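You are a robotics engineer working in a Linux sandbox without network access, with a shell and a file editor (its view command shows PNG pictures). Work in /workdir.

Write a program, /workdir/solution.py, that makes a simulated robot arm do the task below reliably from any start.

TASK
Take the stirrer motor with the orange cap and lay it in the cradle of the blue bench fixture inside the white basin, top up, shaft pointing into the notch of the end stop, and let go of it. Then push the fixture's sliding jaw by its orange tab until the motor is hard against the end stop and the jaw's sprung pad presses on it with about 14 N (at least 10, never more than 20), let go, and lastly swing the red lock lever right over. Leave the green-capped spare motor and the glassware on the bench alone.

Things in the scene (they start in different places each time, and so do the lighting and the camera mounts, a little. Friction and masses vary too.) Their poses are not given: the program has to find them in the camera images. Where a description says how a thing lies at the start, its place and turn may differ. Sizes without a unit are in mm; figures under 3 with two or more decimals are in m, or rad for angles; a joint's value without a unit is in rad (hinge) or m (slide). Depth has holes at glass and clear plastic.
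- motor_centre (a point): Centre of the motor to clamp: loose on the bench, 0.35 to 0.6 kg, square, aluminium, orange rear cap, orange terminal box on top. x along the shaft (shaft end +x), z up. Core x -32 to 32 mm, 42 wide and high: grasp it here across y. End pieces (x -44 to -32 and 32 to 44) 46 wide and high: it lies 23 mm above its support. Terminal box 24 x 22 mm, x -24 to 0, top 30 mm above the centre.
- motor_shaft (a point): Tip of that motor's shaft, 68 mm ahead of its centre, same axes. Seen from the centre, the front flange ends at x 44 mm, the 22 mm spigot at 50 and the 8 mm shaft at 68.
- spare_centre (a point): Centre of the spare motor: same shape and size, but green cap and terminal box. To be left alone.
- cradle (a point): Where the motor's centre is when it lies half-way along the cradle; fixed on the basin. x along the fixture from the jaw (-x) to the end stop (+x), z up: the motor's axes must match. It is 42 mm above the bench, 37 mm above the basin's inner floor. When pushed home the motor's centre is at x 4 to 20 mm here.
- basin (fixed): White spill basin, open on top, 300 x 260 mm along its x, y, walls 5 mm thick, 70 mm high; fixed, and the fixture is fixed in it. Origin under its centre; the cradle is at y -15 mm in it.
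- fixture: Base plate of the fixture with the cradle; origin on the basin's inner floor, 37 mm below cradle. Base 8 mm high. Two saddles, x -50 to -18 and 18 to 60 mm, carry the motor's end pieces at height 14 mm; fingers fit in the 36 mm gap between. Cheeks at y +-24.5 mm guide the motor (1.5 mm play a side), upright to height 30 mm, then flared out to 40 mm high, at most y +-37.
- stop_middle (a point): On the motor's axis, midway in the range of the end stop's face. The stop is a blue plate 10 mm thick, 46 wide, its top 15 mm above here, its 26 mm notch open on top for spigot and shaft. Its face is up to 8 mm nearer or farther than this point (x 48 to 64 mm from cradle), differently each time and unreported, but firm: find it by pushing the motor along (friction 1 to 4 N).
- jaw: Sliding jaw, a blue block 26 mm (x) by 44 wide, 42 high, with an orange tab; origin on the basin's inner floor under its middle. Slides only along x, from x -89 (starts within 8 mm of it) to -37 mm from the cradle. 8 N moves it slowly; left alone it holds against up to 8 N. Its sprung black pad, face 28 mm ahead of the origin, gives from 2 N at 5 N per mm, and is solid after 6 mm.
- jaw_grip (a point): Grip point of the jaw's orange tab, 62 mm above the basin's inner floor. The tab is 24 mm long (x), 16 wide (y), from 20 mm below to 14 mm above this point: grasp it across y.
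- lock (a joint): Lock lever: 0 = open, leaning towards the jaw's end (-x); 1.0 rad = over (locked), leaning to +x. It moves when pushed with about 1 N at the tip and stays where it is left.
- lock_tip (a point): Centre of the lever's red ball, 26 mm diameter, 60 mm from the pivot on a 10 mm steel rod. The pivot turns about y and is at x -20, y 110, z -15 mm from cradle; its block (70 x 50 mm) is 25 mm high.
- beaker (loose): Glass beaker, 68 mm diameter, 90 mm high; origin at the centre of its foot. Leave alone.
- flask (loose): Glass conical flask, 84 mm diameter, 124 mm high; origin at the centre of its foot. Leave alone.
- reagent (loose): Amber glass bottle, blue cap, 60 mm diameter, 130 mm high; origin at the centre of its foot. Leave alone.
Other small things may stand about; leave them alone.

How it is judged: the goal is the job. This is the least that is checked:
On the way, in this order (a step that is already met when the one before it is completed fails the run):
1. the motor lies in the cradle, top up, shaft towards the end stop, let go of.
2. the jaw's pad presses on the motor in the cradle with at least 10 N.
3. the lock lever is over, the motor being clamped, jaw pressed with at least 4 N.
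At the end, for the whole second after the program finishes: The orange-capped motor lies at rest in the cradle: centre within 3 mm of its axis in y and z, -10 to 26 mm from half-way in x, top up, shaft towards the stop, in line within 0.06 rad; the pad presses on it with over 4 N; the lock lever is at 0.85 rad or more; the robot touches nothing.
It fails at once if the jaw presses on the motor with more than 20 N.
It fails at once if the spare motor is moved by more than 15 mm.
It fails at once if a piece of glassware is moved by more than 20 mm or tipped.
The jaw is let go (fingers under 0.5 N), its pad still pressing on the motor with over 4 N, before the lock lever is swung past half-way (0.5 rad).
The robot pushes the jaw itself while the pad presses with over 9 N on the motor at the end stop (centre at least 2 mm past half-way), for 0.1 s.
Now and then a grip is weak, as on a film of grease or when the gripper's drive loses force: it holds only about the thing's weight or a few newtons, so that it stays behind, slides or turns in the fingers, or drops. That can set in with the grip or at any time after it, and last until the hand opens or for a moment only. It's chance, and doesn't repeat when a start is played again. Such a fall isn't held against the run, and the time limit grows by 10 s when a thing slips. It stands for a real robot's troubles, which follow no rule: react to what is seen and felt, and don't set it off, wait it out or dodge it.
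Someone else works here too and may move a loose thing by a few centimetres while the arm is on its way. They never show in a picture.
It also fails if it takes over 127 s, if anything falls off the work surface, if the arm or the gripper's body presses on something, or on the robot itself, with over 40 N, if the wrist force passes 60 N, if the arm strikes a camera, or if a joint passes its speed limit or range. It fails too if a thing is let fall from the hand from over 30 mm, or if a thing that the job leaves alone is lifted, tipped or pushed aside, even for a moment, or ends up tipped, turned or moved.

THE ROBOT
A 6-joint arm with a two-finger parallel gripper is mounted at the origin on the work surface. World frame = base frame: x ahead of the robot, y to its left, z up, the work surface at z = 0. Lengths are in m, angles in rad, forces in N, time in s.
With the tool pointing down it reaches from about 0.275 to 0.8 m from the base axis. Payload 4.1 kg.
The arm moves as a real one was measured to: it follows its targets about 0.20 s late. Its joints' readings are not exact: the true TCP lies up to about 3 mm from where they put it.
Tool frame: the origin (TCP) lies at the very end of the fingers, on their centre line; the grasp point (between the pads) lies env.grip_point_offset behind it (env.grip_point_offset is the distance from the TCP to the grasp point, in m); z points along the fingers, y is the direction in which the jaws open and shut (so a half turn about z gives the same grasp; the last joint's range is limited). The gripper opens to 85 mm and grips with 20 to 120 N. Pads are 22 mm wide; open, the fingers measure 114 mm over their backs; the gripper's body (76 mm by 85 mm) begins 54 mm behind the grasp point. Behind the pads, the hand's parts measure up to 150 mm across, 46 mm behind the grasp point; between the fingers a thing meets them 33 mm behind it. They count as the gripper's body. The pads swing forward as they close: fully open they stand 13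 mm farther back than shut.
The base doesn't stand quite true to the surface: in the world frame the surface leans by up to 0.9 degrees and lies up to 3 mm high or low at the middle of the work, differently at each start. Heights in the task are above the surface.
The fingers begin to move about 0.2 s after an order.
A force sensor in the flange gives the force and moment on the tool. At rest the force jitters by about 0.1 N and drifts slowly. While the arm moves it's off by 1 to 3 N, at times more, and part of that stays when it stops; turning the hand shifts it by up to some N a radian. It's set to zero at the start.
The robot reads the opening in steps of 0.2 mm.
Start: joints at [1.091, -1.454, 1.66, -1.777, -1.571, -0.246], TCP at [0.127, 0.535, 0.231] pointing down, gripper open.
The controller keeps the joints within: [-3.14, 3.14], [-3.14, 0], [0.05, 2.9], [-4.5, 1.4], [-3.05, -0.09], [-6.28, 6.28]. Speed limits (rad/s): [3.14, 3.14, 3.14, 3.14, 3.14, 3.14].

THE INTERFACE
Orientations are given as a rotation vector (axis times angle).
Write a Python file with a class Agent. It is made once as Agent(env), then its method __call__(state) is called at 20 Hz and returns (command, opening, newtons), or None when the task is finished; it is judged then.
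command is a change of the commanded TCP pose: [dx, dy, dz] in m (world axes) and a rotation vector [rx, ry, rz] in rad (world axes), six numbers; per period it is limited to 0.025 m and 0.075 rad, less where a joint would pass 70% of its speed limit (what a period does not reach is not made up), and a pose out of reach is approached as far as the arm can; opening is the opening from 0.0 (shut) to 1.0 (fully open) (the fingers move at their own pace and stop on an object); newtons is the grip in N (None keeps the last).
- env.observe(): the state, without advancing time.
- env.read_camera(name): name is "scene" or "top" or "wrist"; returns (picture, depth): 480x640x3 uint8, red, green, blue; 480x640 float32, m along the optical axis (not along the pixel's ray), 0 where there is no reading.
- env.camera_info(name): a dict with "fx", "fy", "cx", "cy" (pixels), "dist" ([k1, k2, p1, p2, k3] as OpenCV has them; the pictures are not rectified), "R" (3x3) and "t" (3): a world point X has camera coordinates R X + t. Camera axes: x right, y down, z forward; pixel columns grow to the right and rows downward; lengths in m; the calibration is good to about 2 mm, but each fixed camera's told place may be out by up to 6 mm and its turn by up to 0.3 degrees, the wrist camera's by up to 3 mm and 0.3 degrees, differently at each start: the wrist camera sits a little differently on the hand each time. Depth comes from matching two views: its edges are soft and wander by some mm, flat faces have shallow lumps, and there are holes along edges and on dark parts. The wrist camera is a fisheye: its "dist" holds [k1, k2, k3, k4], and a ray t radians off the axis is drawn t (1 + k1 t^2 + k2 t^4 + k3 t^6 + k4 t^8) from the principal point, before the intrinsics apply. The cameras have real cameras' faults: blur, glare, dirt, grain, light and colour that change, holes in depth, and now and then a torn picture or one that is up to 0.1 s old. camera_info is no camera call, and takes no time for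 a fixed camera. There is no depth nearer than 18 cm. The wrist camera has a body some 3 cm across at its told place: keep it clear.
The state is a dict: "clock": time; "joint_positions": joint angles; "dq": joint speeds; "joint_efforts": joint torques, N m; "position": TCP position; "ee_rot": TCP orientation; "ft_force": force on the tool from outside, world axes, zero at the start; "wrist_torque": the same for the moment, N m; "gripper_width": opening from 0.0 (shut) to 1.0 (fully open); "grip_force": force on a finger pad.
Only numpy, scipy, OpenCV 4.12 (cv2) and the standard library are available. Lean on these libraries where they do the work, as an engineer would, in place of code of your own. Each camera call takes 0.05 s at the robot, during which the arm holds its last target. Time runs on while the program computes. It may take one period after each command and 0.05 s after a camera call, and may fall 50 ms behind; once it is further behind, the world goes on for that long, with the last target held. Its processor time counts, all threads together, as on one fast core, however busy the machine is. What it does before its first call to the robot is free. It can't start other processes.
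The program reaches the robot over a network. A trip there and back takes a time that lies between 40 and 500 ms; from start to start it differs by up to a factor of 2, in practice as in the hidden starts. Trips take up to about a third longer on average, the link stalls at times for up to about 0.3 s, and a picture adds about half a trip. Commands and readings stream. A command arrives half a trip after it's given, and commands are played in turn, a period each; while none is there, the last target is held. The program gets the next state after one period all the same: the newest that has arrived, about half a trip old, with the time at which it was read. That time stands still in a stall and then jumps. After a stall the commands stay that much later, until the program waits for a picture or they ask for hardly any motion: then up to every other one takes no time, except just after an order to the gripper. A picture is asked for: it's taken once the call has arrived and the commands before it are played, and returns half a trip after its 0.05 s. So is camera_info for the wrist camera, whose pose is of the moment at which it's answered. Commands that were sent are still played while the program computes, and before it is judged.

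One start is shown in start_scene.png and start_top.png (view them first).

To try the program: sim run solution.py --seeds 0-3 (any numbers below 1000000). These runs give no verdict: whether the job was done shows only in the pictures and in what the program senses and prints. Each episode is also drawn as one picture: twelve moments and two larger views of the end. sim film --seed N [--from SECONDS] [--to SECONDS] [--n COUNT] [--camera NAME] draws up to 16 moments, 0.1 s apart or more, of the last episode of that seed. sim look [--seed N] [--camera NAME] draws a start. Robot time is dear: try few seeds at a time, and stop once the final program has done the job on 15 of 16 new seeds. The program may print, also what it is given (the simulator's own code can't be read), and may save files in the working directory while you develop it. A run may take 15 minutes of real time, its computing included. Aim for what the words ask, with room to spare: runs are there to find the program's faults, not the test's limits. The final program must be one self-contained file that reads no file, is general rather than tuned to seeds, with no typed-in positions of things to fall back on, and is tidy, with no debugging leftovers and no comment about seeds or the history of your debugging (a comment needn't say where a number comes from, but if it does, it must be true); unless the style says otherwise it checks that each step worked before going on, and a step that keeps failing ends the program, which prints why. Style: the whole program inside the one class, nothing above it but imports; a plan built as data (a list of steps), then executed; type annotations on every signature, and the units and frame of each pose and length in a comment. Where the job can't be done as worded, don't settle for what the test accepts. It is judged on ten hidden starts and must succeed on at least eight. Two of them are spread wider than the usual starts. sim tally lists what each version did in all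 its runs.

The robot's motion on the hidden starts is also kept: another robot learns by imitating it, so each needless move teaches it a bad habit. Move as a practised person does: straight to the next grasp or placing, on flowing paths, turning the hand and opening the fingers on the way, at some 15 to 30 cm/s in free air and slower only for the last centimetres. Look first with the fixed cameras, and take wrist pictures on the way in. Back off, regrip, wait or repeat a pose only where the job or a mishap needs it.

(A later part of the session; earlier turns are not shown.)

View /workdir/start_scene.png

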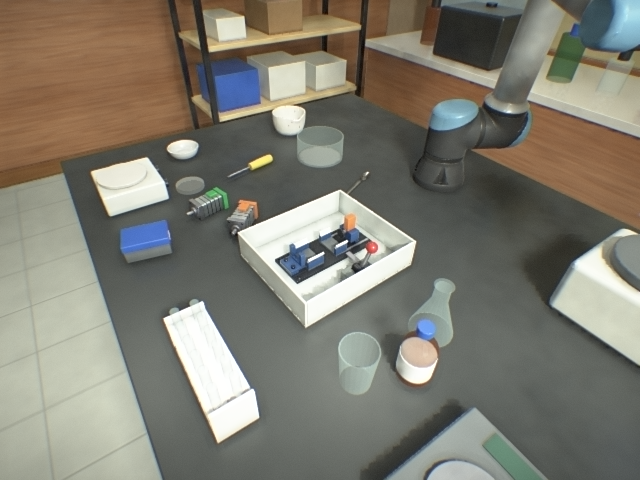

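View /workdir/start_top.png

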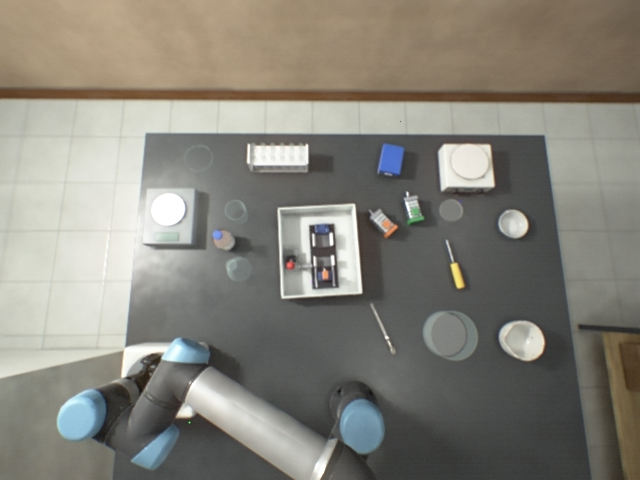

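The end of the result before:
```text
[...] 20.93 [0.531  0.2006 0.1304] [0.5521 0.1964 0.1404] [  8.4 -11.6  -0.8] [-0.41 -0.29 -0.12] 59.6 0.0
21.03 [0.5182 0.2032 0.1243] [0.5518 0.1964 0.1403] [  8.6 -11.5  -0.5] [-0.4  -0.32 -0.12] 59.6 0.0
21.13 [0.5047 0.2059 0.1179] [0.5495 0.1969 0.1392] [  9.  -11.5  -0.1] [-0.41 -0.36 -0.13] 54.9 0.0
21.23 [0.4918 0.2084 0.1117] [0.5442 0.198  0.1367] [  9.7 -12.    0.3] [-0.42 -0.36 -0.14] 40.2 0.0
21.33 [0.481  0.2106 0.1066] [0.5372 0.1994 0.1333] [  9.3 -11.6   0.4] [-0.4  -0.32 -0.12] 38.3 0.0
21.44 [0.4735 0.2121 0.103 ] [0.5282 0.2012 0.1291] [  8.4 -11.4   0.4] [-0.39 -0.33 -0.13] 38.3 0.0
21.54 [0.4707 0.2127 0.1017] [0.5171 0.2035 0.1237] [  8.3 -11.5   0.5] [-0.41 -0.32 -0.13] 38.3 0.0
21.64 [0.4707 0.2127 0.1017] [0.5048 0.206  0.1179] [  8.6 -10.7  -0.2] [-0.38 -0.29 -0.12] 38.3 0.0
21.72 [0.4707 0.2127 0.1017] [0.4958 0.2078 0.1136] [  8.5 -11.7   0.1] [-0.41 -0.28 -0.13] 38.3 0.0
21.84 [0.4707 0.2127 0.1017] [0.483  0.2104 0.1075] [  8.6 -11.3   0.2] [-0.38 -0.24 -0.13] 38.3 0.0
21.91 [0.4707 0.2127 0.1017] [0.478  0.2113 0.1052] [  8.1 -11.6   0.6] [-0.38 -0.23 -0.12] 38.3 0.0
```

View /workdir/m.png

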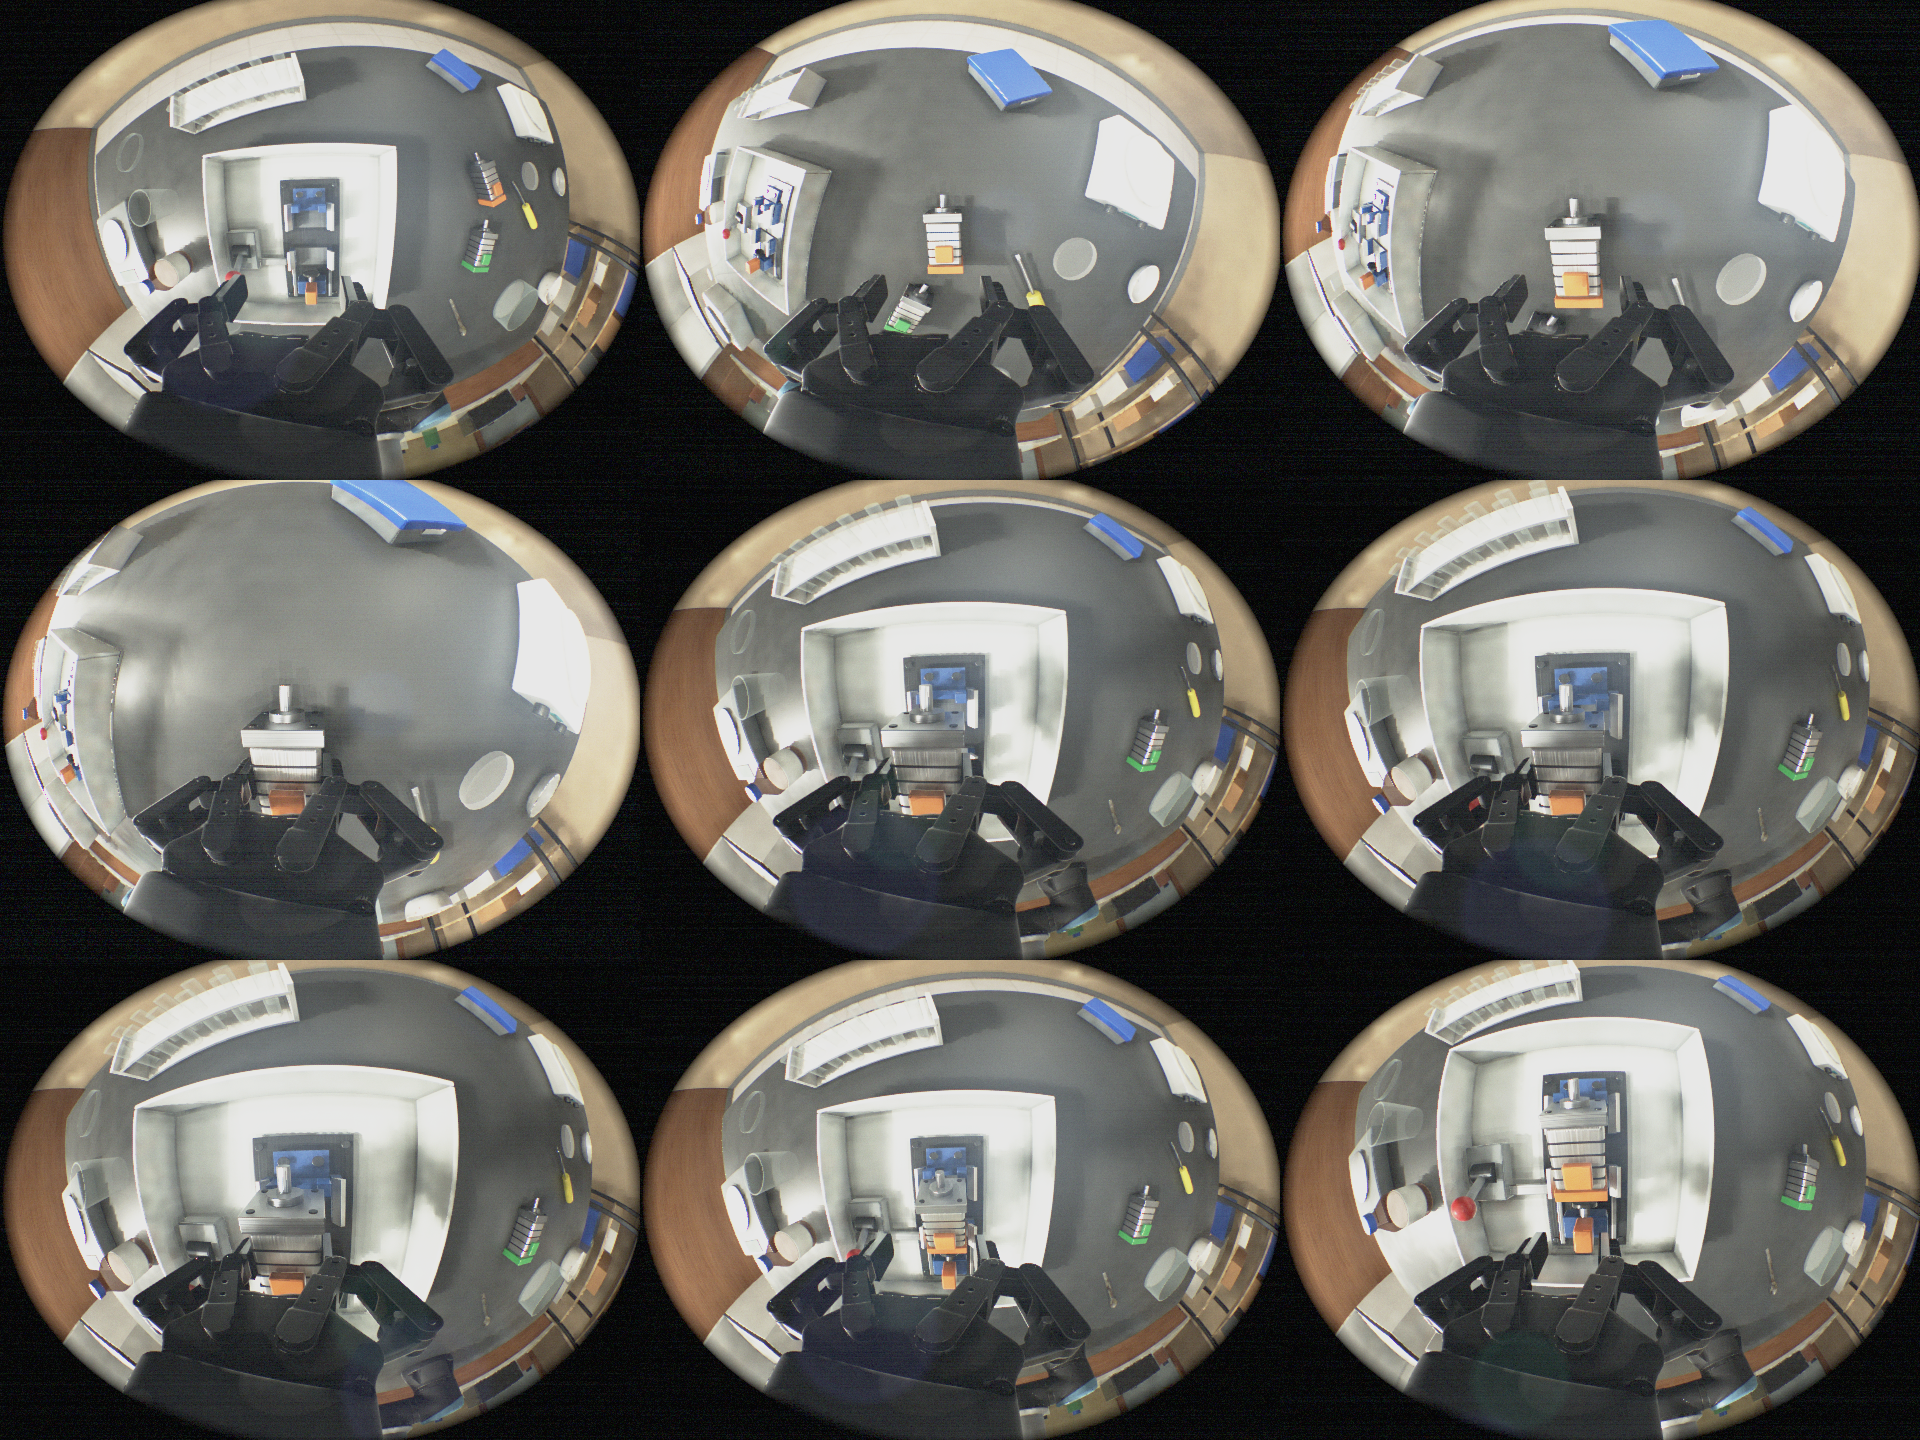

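```bash
cd /workdir; python3 -c "
import pickle,cv2,numpy as np
D=pickle.load(open('data/w12069.pkl','rb'))
ims=[cv2.resize(D[c][0][y:y+200,x:x+200,::-1],None,fx=3.2,fy=3.2,interpolation=cv2.INTER_CUBIC) for c,x,y in [('basin',200,140),('low',200,150),('grip',190,160),('over',190,150),('tab',170,100)]]
ds=[]
for c in ['basin','low','over','tab']:
  d=D[c][1];h=cv2.applyColorMap(np.clip((d-.17)/.22*255,0,255).astype('u1'),cv2.COLORMAP_TURBO);h[d==0]=D[c][0][...,::-1][d==0]//2;ds.append(cv2.resize(h[:,80:560],(320,320)))
ims.append(np.vstack([np.hstack(ds[:2]),np.hstack(ds[2:])]))
cv2.imwrite('m.png',np.vstack([np.hstack(ims[:3]),np.hstack(ims[3:])]))"
```

View /workdir/m.png

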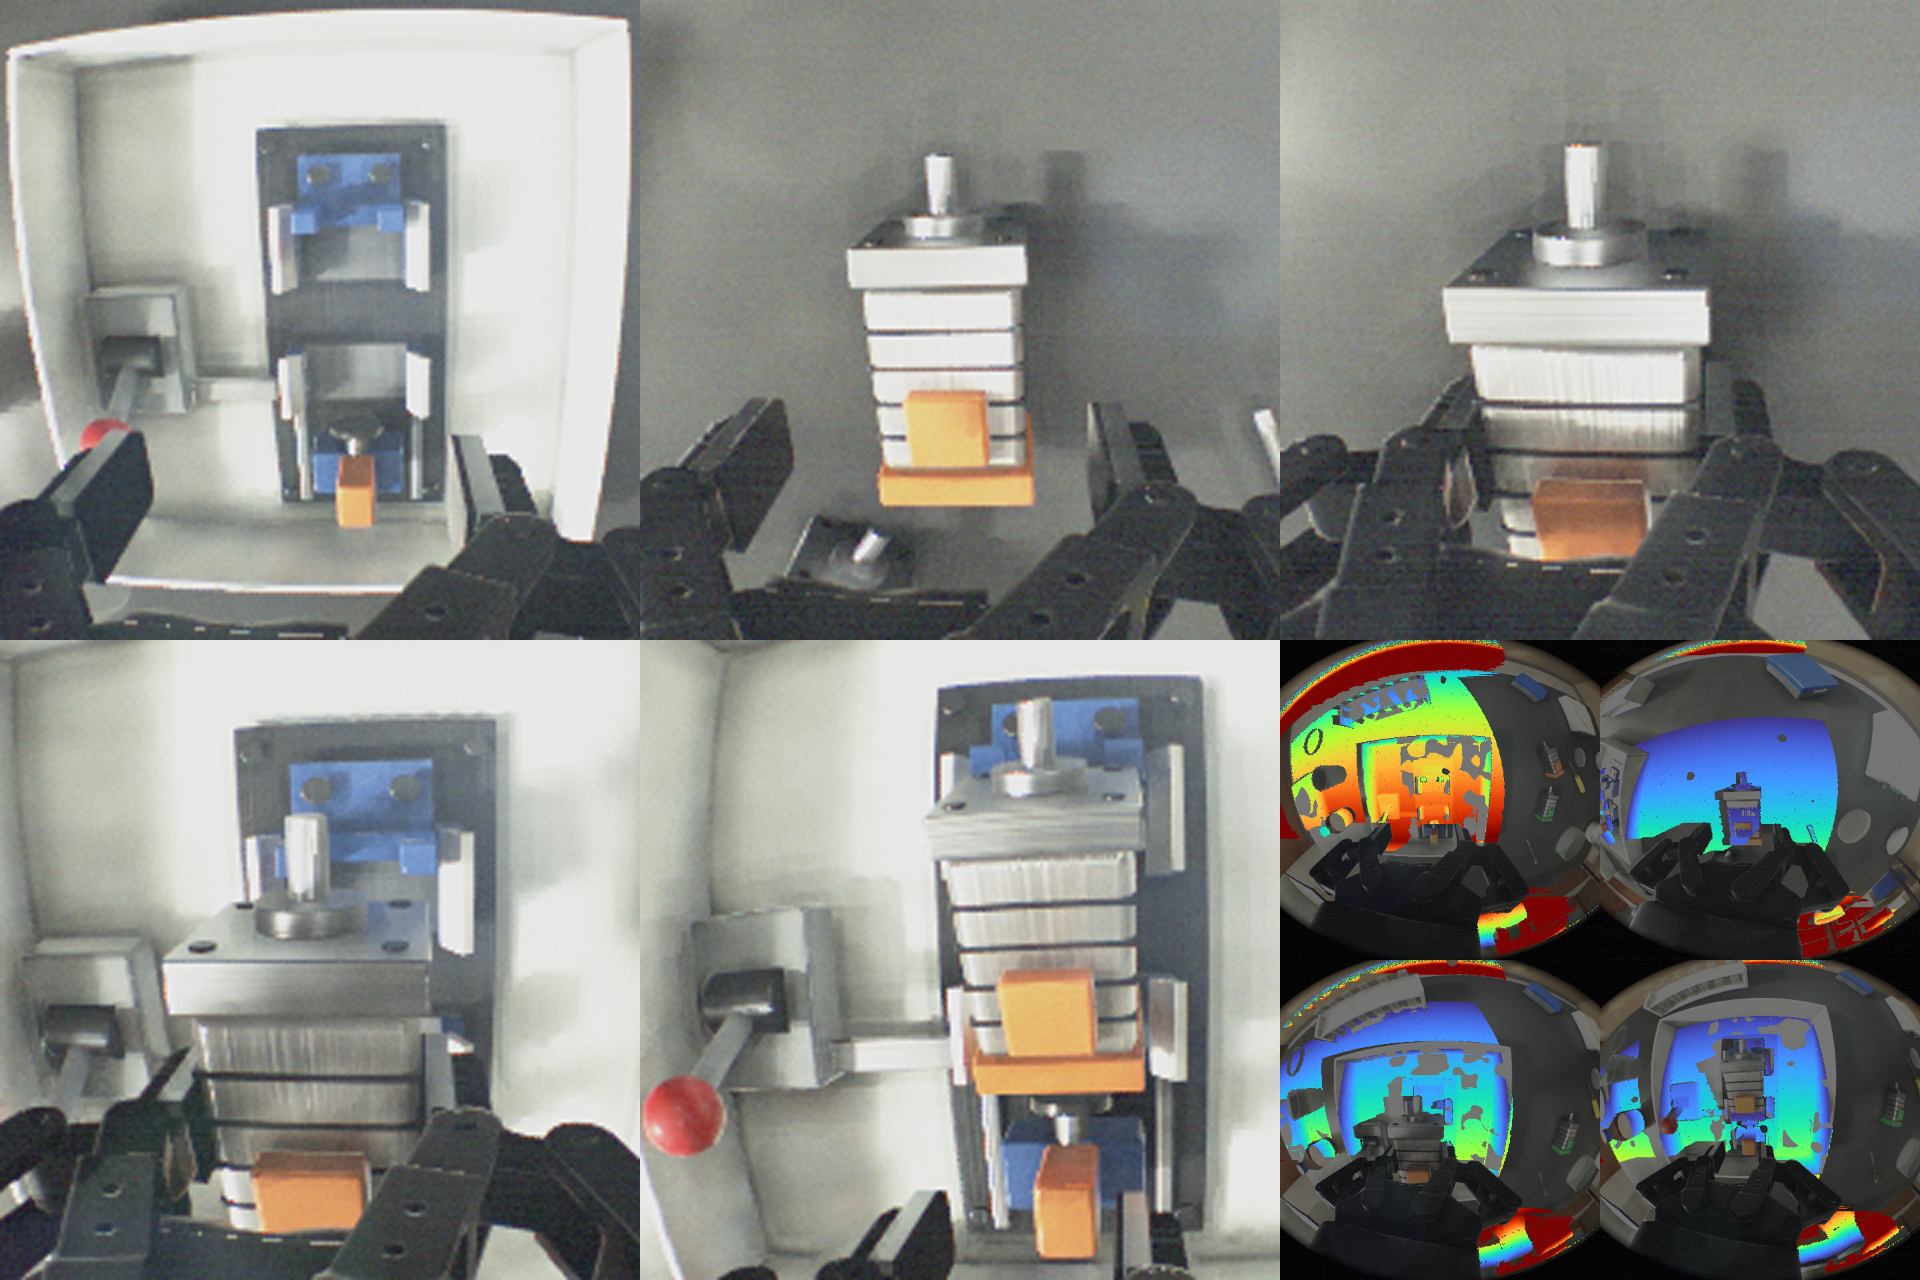

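```bash
cd /workdir; cat > e1.py <<'E'
import pickle,cv2,numpy as np
from scipy.spatial.transform import Rotation as Ro
from scipy.optimize import least_squares
from scipy.ndimage import map_coordinates as mc
np.set_printoptions(precision=4,suppress=True,linewidth=200)
D=pickle.load(open('data/w12069.pkl','rb'))
def proj(i,P):
    c=P@i['R'].T+i['t'];K=np.array([[i['fx'],0,i['cx']],[0,i['fy'],i['cy']],[0,0,1]])
    return cv2.fisheye.distortPoints((c[:,:2]/c[:,2:])[None],K,i['dist'])[0]
def T(x,P): return Ro.from_rotvec(x[3:]).apply(P)+x[:3]
def fit(im,i,segs,x):
    g=cv2.GaussianBlur(im.astype('f4').mean(2),(0,0),.7)
    P=np.vstack([np.linspace(a,b,30) for a,b in segs])/1e3;Dd=np.vstack([np.tile(np.subtract(b,a)/np.linalg.norm(np.subtract(b,a)),(30,1)) for a,b in segs])
    for R in (14,8,4,3,3):
        u=proj(i,T(x,P));t=proj(i,T(x,P+Dd*1e-3))-u;t/=np.linalg.norm(t,axis=1)[:,None];n=t[:,::-1]*[1,-1]
        s=np.arange(-R,R+.01,.1);q=u[:,None]+n[:,None]*s[:,None]
        pr=mc(g,[q[...,1],q[...,0]],order=3);gr=abs(np.gradient(pr,axis=1));e=u+n*s[gr.argmax(1)][:,None]
        r=least_squares(lambda x:((proj(i,T(x,P))-e)*n).sum(1),x,loss='cauchy',f_scale=.5,x_scale=[.001]*3+[.01]*3);x=r.x
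    return x,np.median(abs(r.fun))
def ortho(im,i,x,z,X=(-130,130),Y=(-60,60),s=4):
    a,b=np.meshgrid(np.arange(X[0],X[1],1/s),np.arange(Y[0],Y[1],1/s));u=proj(i,T(x,np.c_[a.ravel(),b.ravel(),np.full(a.size,z)]/1e3)).reshape(*a.shape,2).astype('f4')
    o=cv2.remap(im[...,::-1],u[...,0],u[...,1],cv2.INTER_CUBIC)
    for k in range(X[0],X[1],10): cv2.line(o,((k-X[0])*s,0),((k-X[0])*s,12),(0,0,255));cv2.putText(o,str(k),((k-X[0])*s-8,24),0,.33,(0,0,255))
    for k in range(Y[0],Y[1],10): cv2.line(o,(0,(k-Y[0])*s),(12,(k-Y[0])*s),(0,0,255));cv2.putText(o,str(k),(14,(k-Y[0])*s+3),0,.33,(0,0,255))
    return o
rim=[((150,-110,28),(150,140,28)),((140,-115,28),(-60,-115,28)),((140,145,28),(-60,145,28))]
out=[]
for c in ['basin','over','over2','down','placed','tab']:
    im,d,i,st=D[c]
    x,r=fit(im,i,rim+([((-150,-20,28),(-150,80,28))] if c=='basin' else []),np.array([.554,.196,.046,0,0,-.1976]));print(c,x,r)
    if c=='basin': out+=[ortho(im,i,x,-29),ortho(im,i,x,3),ortho(im,i,x,39)]
im,d,i,st=D['low']
ms=[((44,-23,23),(44,23,23)),((32,-23,23),(32,23,23)),((-44,-23,23),(-44,23,23))]+[((a,y,23),(b,y,23)) for y in(-23,23) for a,b in((33,43),(-43,-33))]+[((-24,-10,30),(-24,10,30))]+[((-23,y,30),(-1,y,30)) for y in(-11,11)]
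x,r=fit(im,i,ms,np.array([.596,-.149,.023,0,0,.2666]));print(x,r)
out+=[ortho(im,i,x,21)]
cv2.imwrite('m.png',np.vstack([np.hstack(out[:2]),np.hstack(out[2:])]))
K=np.array([[i['fx'],0,i['cx']],[0,i['fy'],i['cy']],[0,0,1]])
v,u=np.mgrid[:480,:640];ray=cv2.fisheye.undistortPoints(np.dstack([u,v]).astype('f8'),K,i['dist'])
for c in ['basin','high','low','over','tab']:
    im,d,i,st=D[c];P=(np.dstack([ray*d[...,None],d])-i['t'])@i['R'];C=-i['R'].T@i['t']
    Q=P[(d>0)&(abs(P[...,2])<.02)&(np.linalg.norm(P[...,:2]-C[:2],axis=2)<.3)];A=np.c_[Q[:,:2]-C[:2],np.ones(len(Q))];w=np.ones(len(Q),bool)
    for th in (.005,.003,.002,.002):
        p=np.linalg.lstsq(A[w],Q[w,2],rcond=None)[0];r=Q[:,2]-A@p;w=abs(r)<th
    print(c,C,p,r[w].std(),w.mean())
E
python3 e1.py
```

View /workdir/m.png

```text
basin [ 0.5406  0.1936  0.0463  0.0146  0.0018 -0.1822] 0.10069137424788148
over [ 0.5398  0.1948  0.0463  0.0137  0.0023 -0.183 ] 0.1059450860259212
over2 [ 0.5398  0.1935  0.0459  0.0136  0.001  -0.1806] 0.10331748623885378
down [ 0.5395  0.193   0.0456  0.015   0.0013 -0.18  ] 0.10139440472554134
placed [ 0.5399  0.1938  0.0466  0.0133  0.0034 -0.1811] 0.10275317109346271
tab [ 0.5398  0.1944  0.0456  0.0132  0.0001 -0.1813] 0.09451684041386285
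[ 0.5928 -0.1491  0.0228  0.0287  0.0076  0.2898] 0.1962065378688568
basin [0.6232 0.159  0.3446] [-0.0166  0.0137  0.0072] 0.0010726818703601657 0.5261018399657681
high [ 0.6773 -0.1511  0.301 ] [-0.0017  0.0129  0.002 ] 0.0008703930615840885 0.936943890568384
low [ 0.6773 -0.1511  0.216 ] [-0.0017  0.0129  0.0015] 0.0007313617554219925 0.9726292249994176
over [0.6211 0.1594 0.2541] [-0.0245  0.02    0.0084] 0.0010742591325624972 0.6393985728848114
tab [0.5398 0.1757 0.2449] [0.     0.0137 0.0092] 0.0007880094160837217 0.7823947756854677
```

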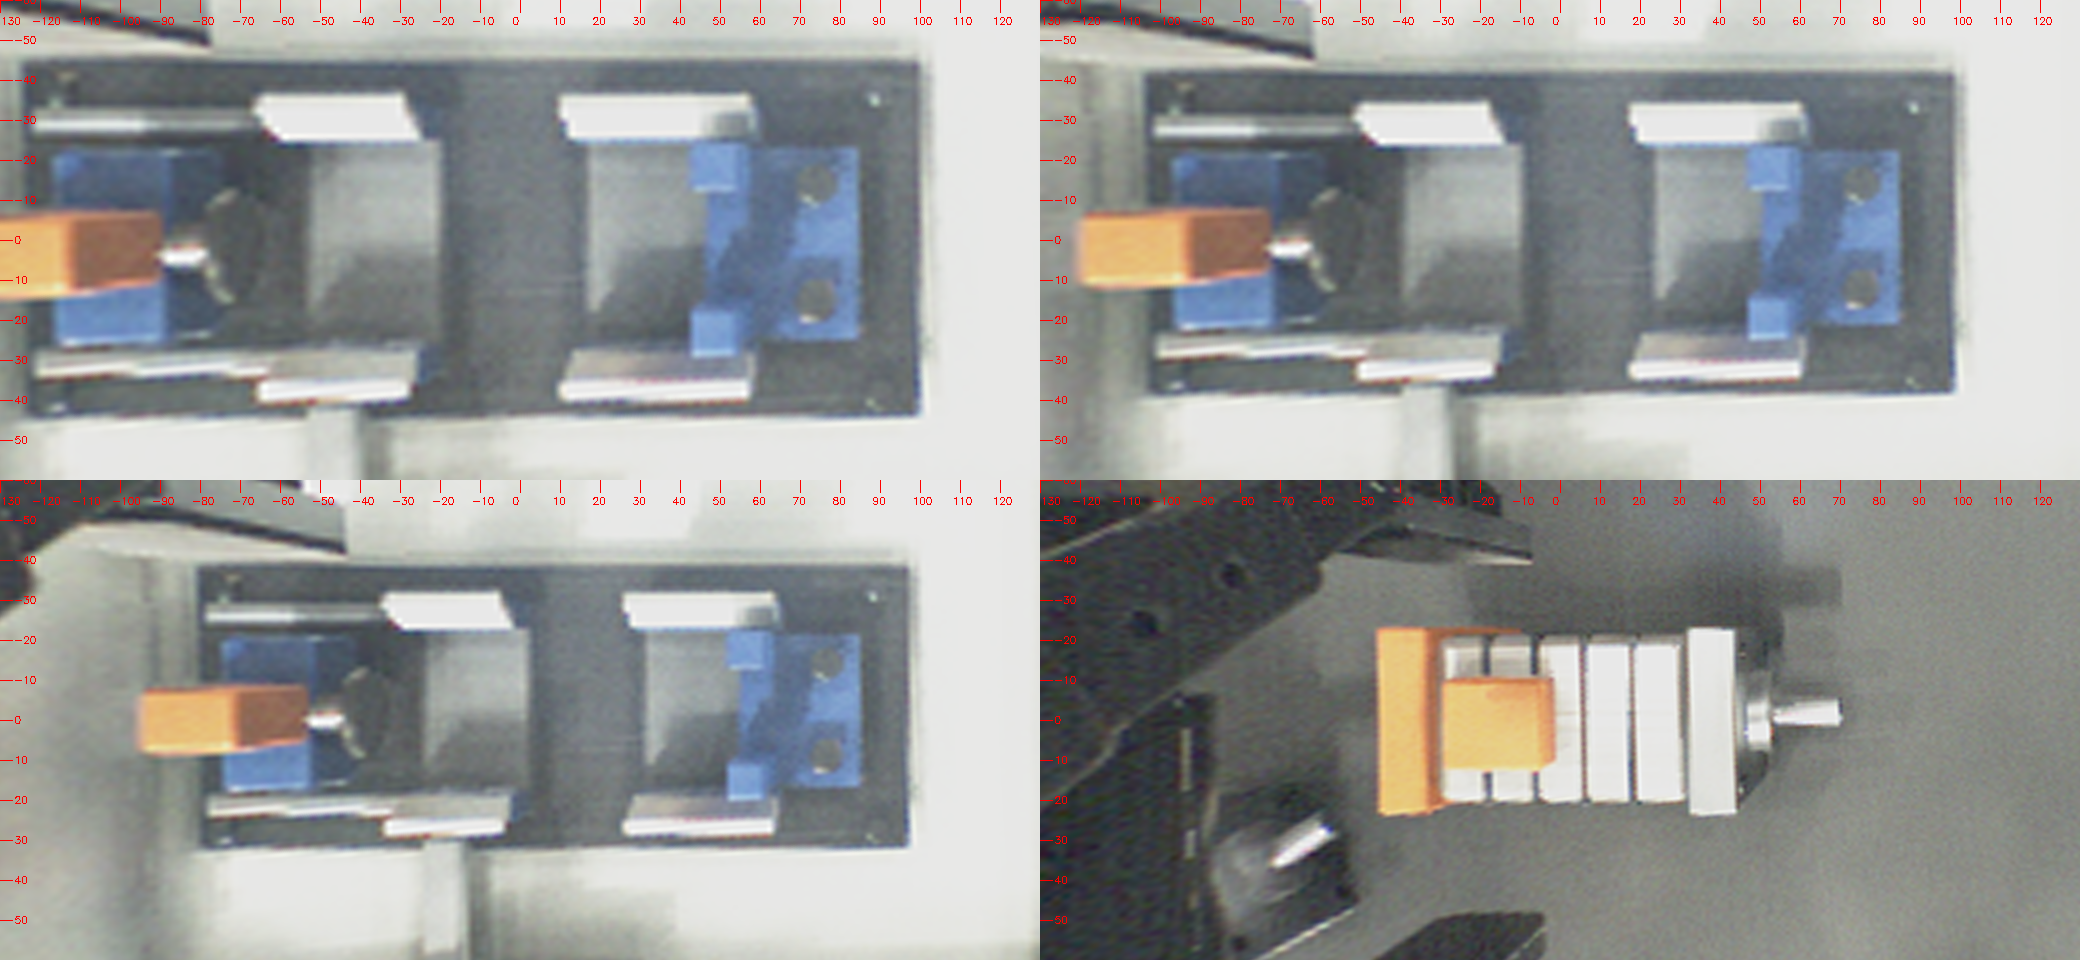

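```bash
cd /workdir; for s in $(seq 12 59); do sim look --seed $s --camera top | awk '{print $2}'; done > looks.txt; python3 -c "
import cv2,numpy as np
ims=[cv2.imread(f.strip())[140:330,200:500].copy() for f in open('looks.txt')]
for k,i in enumerate(ims): cv2.putText(i,str(k+12),(3,185),0,.6,(0,255,255),2)
cv2.imwrite('m.png',np.vstack([np.hstack(ims[k:k+6]) for k in range(0,48,6)]))"
```

View /workdir/m.png

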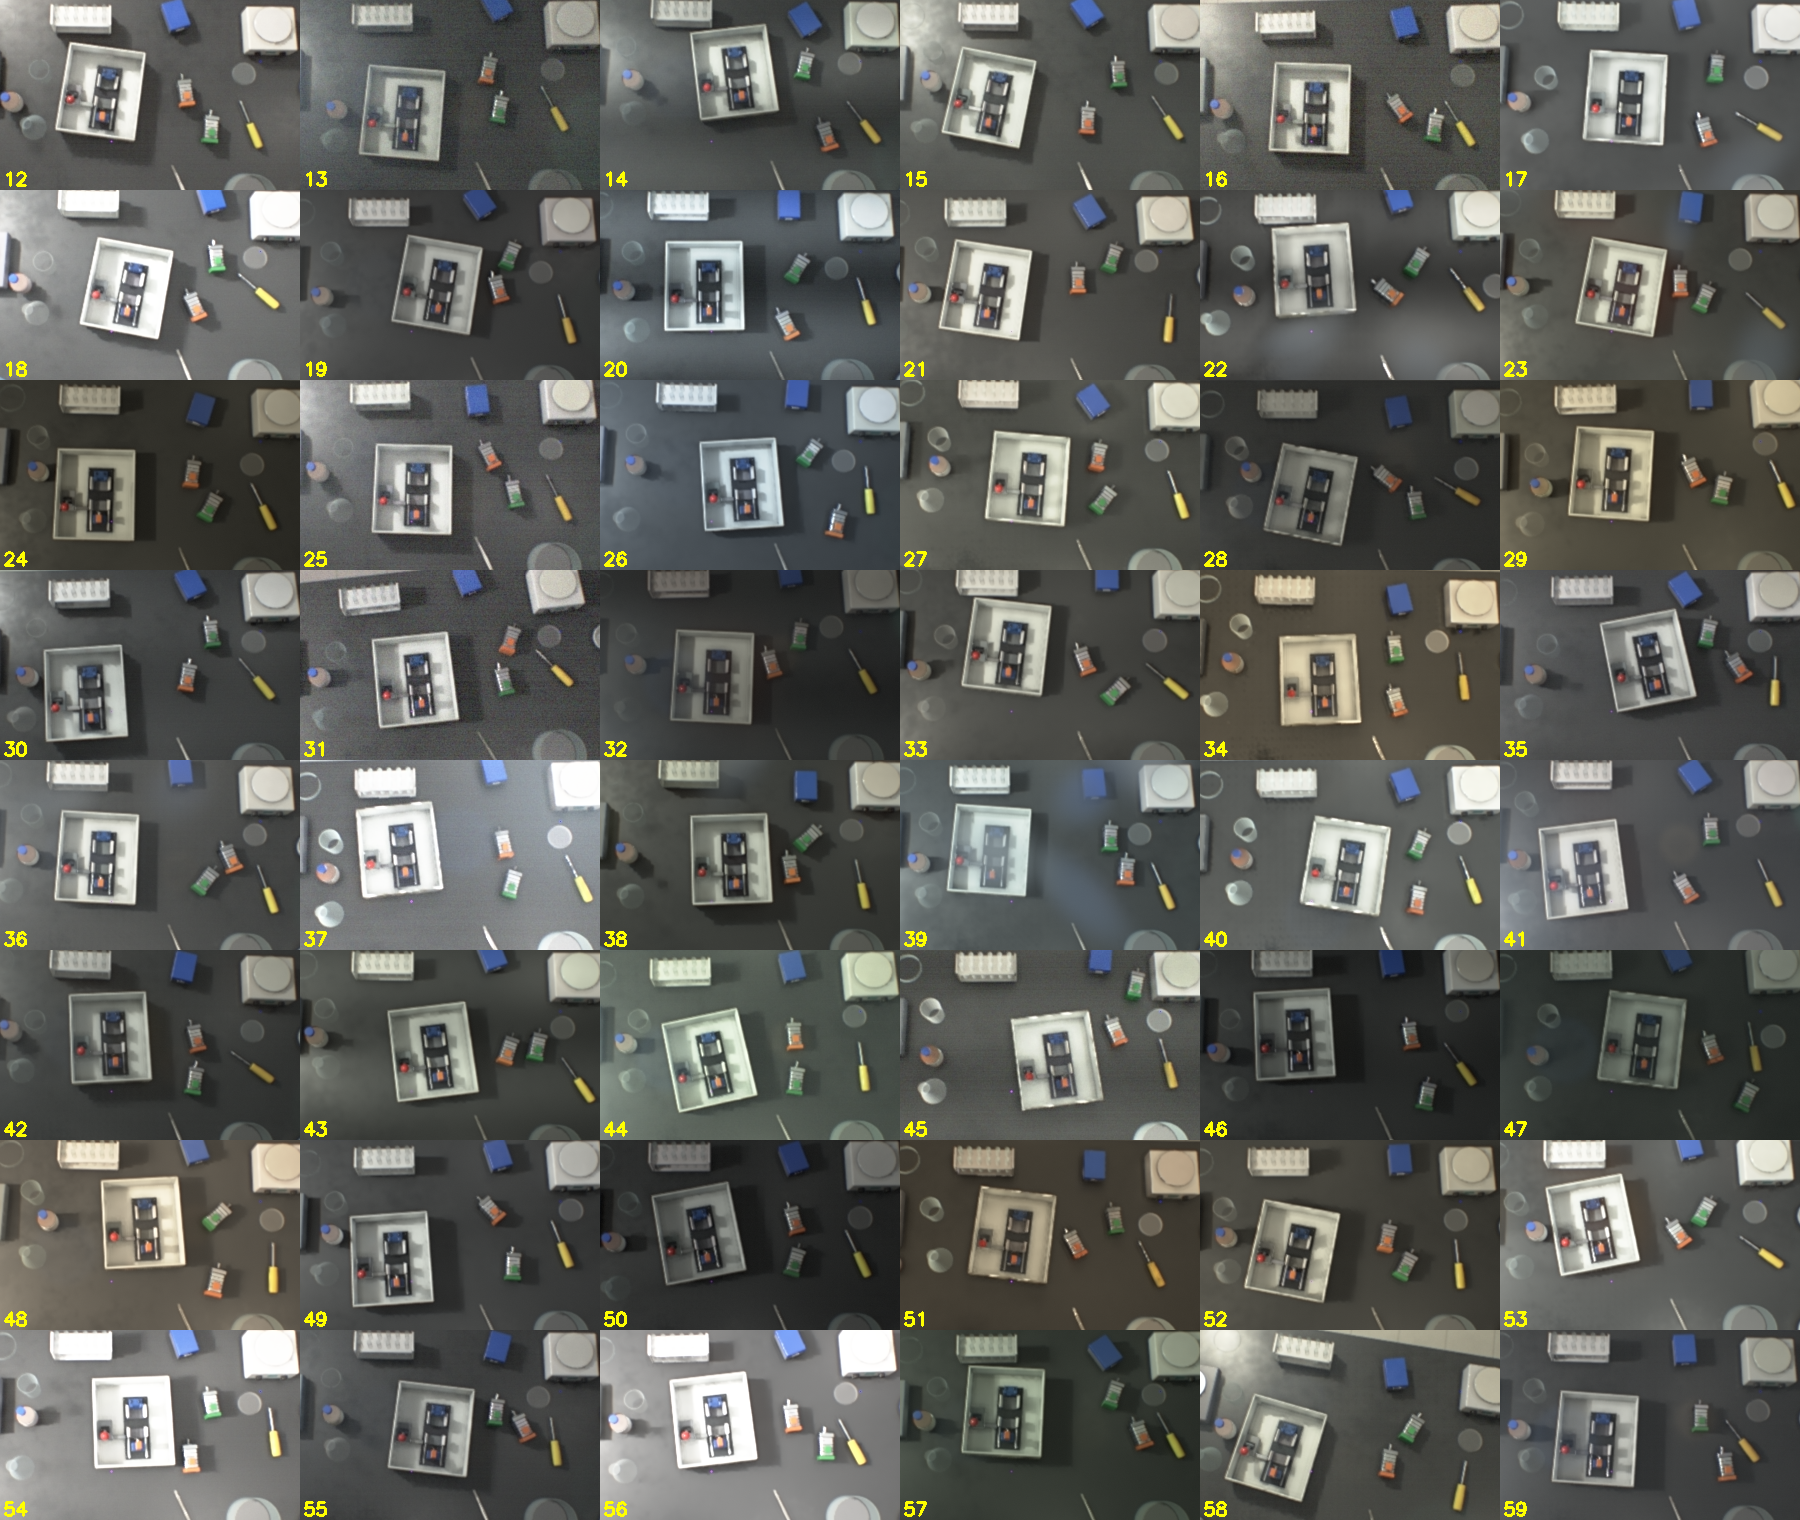

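```bash
cd /workdir; cat > e2.py <<'E'
exec(open('e1.py').read().split('def fit')[0])
out=[]
for c in ['basin','placed','over','tab']:
    im,d,i,st=D[c];s=6
    a,b=np.meshgrid(np.arange(-80,80,1/s),np.arange(-100,10,1/s))
    P=Ro.from_rotvec(st['ee_rot']).apply(np.c_[np.full(a.size,12),a.ravel(),b.ravel()]/1e3)+st['position']
    u=proj(i,P).reshape(*a.shape,2).astype('f4');o=cv2.remap(im[...,::-1],u[...,0],u[...,1],cv2.INTER_CUBIC);o=(255*(o/255)**.6).astype('u1')
    for k in range(-80,80,10): cv2.line(o,((k+80)*s,0),((k+80)*s,999),(0,0,255));cv2.putText(o,str(k),((k+80)*s,650),0,.5,(0,255,255))
    for k in range(-100,10,10): cv2.line(o,(0,(k+100)*s),(999,(k+100)*s),(0,0,255));cv2.putText(o,str(k),(470,(k+100)*s),0,.5,(0,255,255))
    print(st['gripper_width']*42.5);out.append(o)
cv2.imwrite('m.png',np.vstack([np.hstack(out[:2]),np.hstack(out[2:])]))
E
python3 e2.py
```

View /workdir/m.png

```text
34.030854800936766
29.78782201405152
20.52242388758782
19.13694379391101
```

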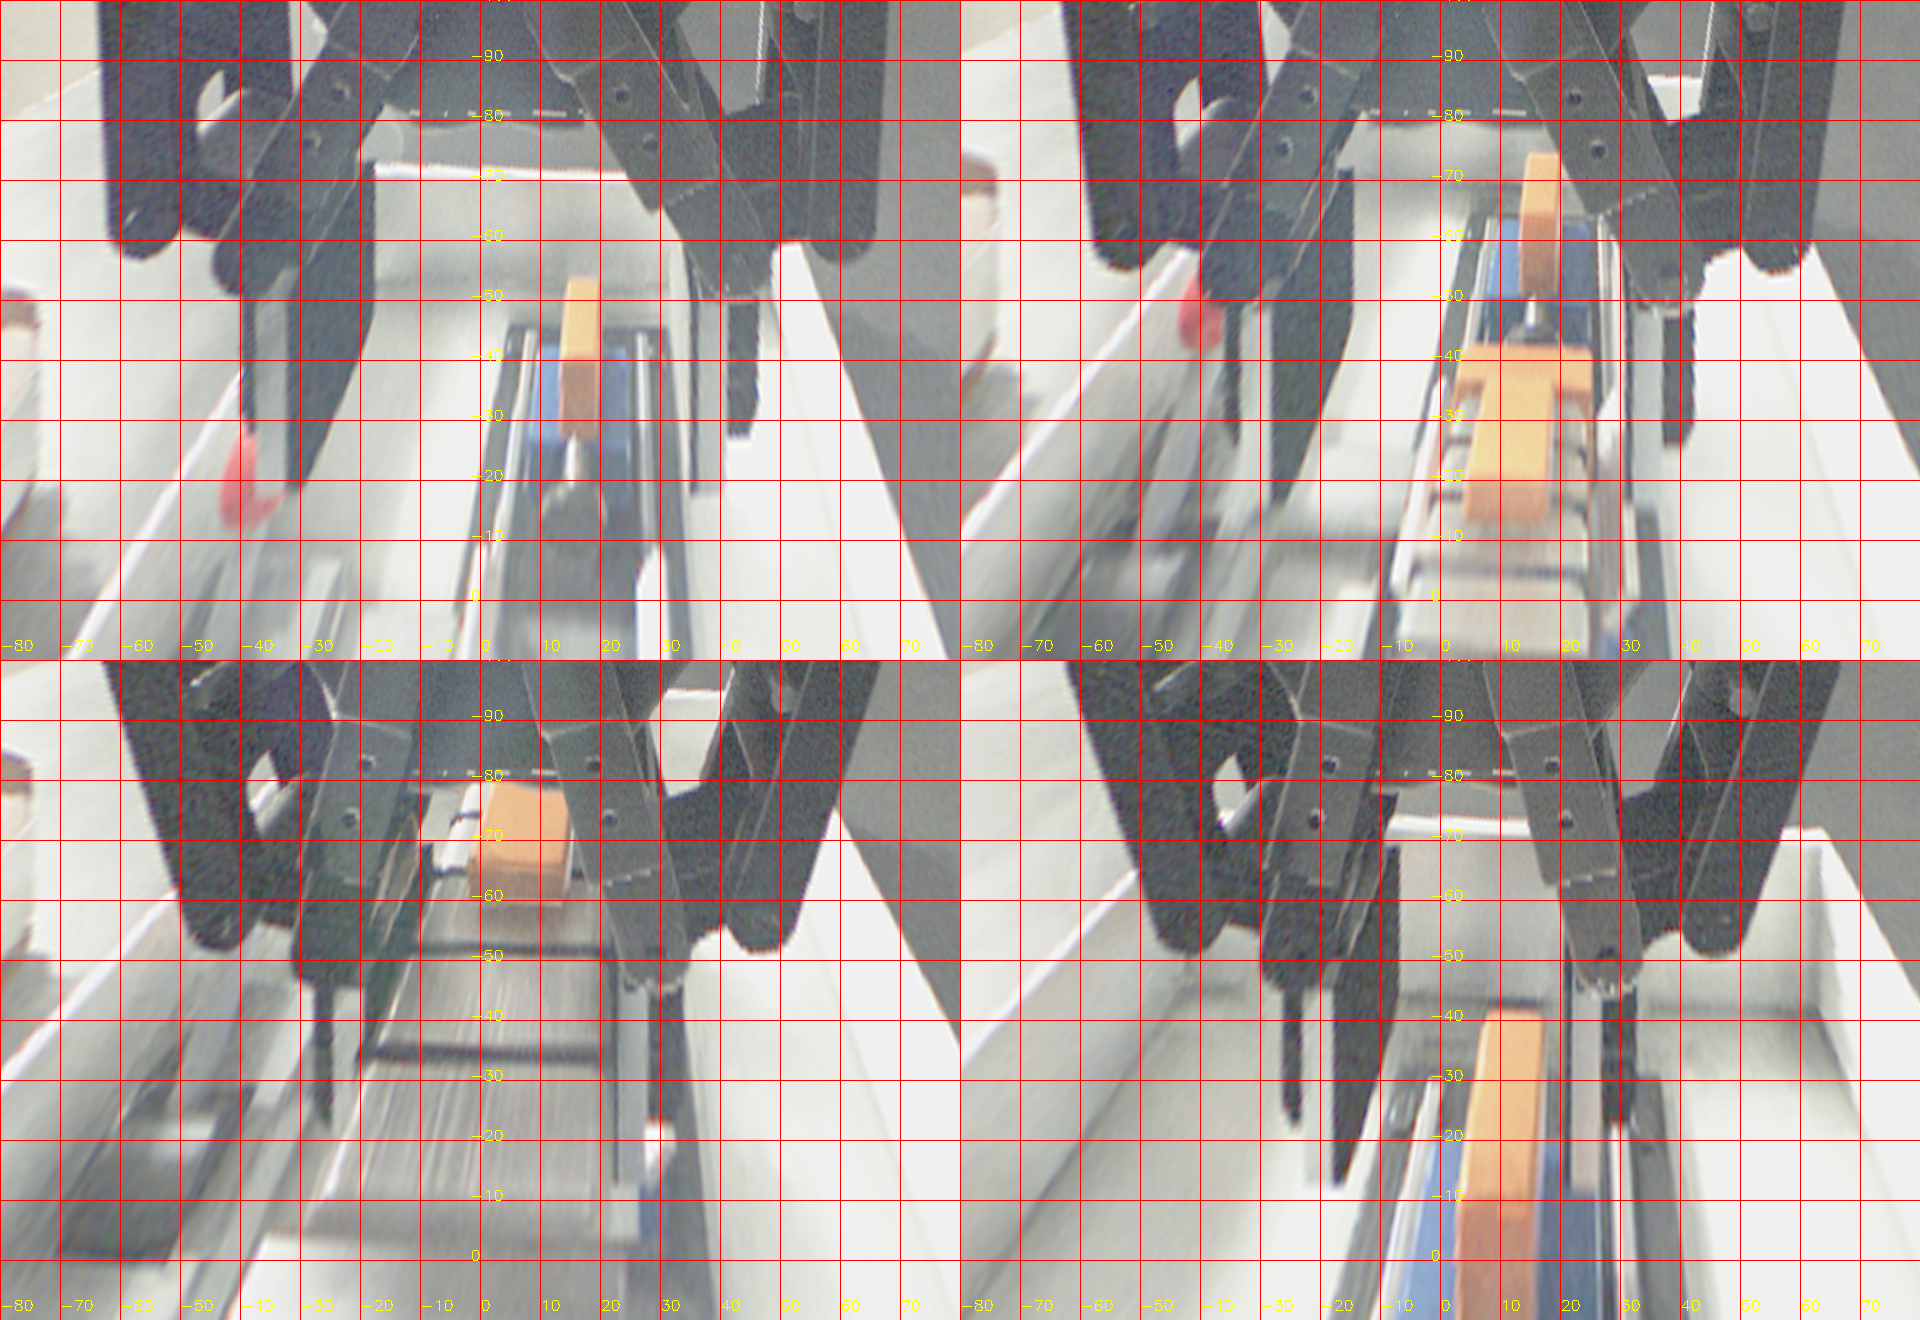

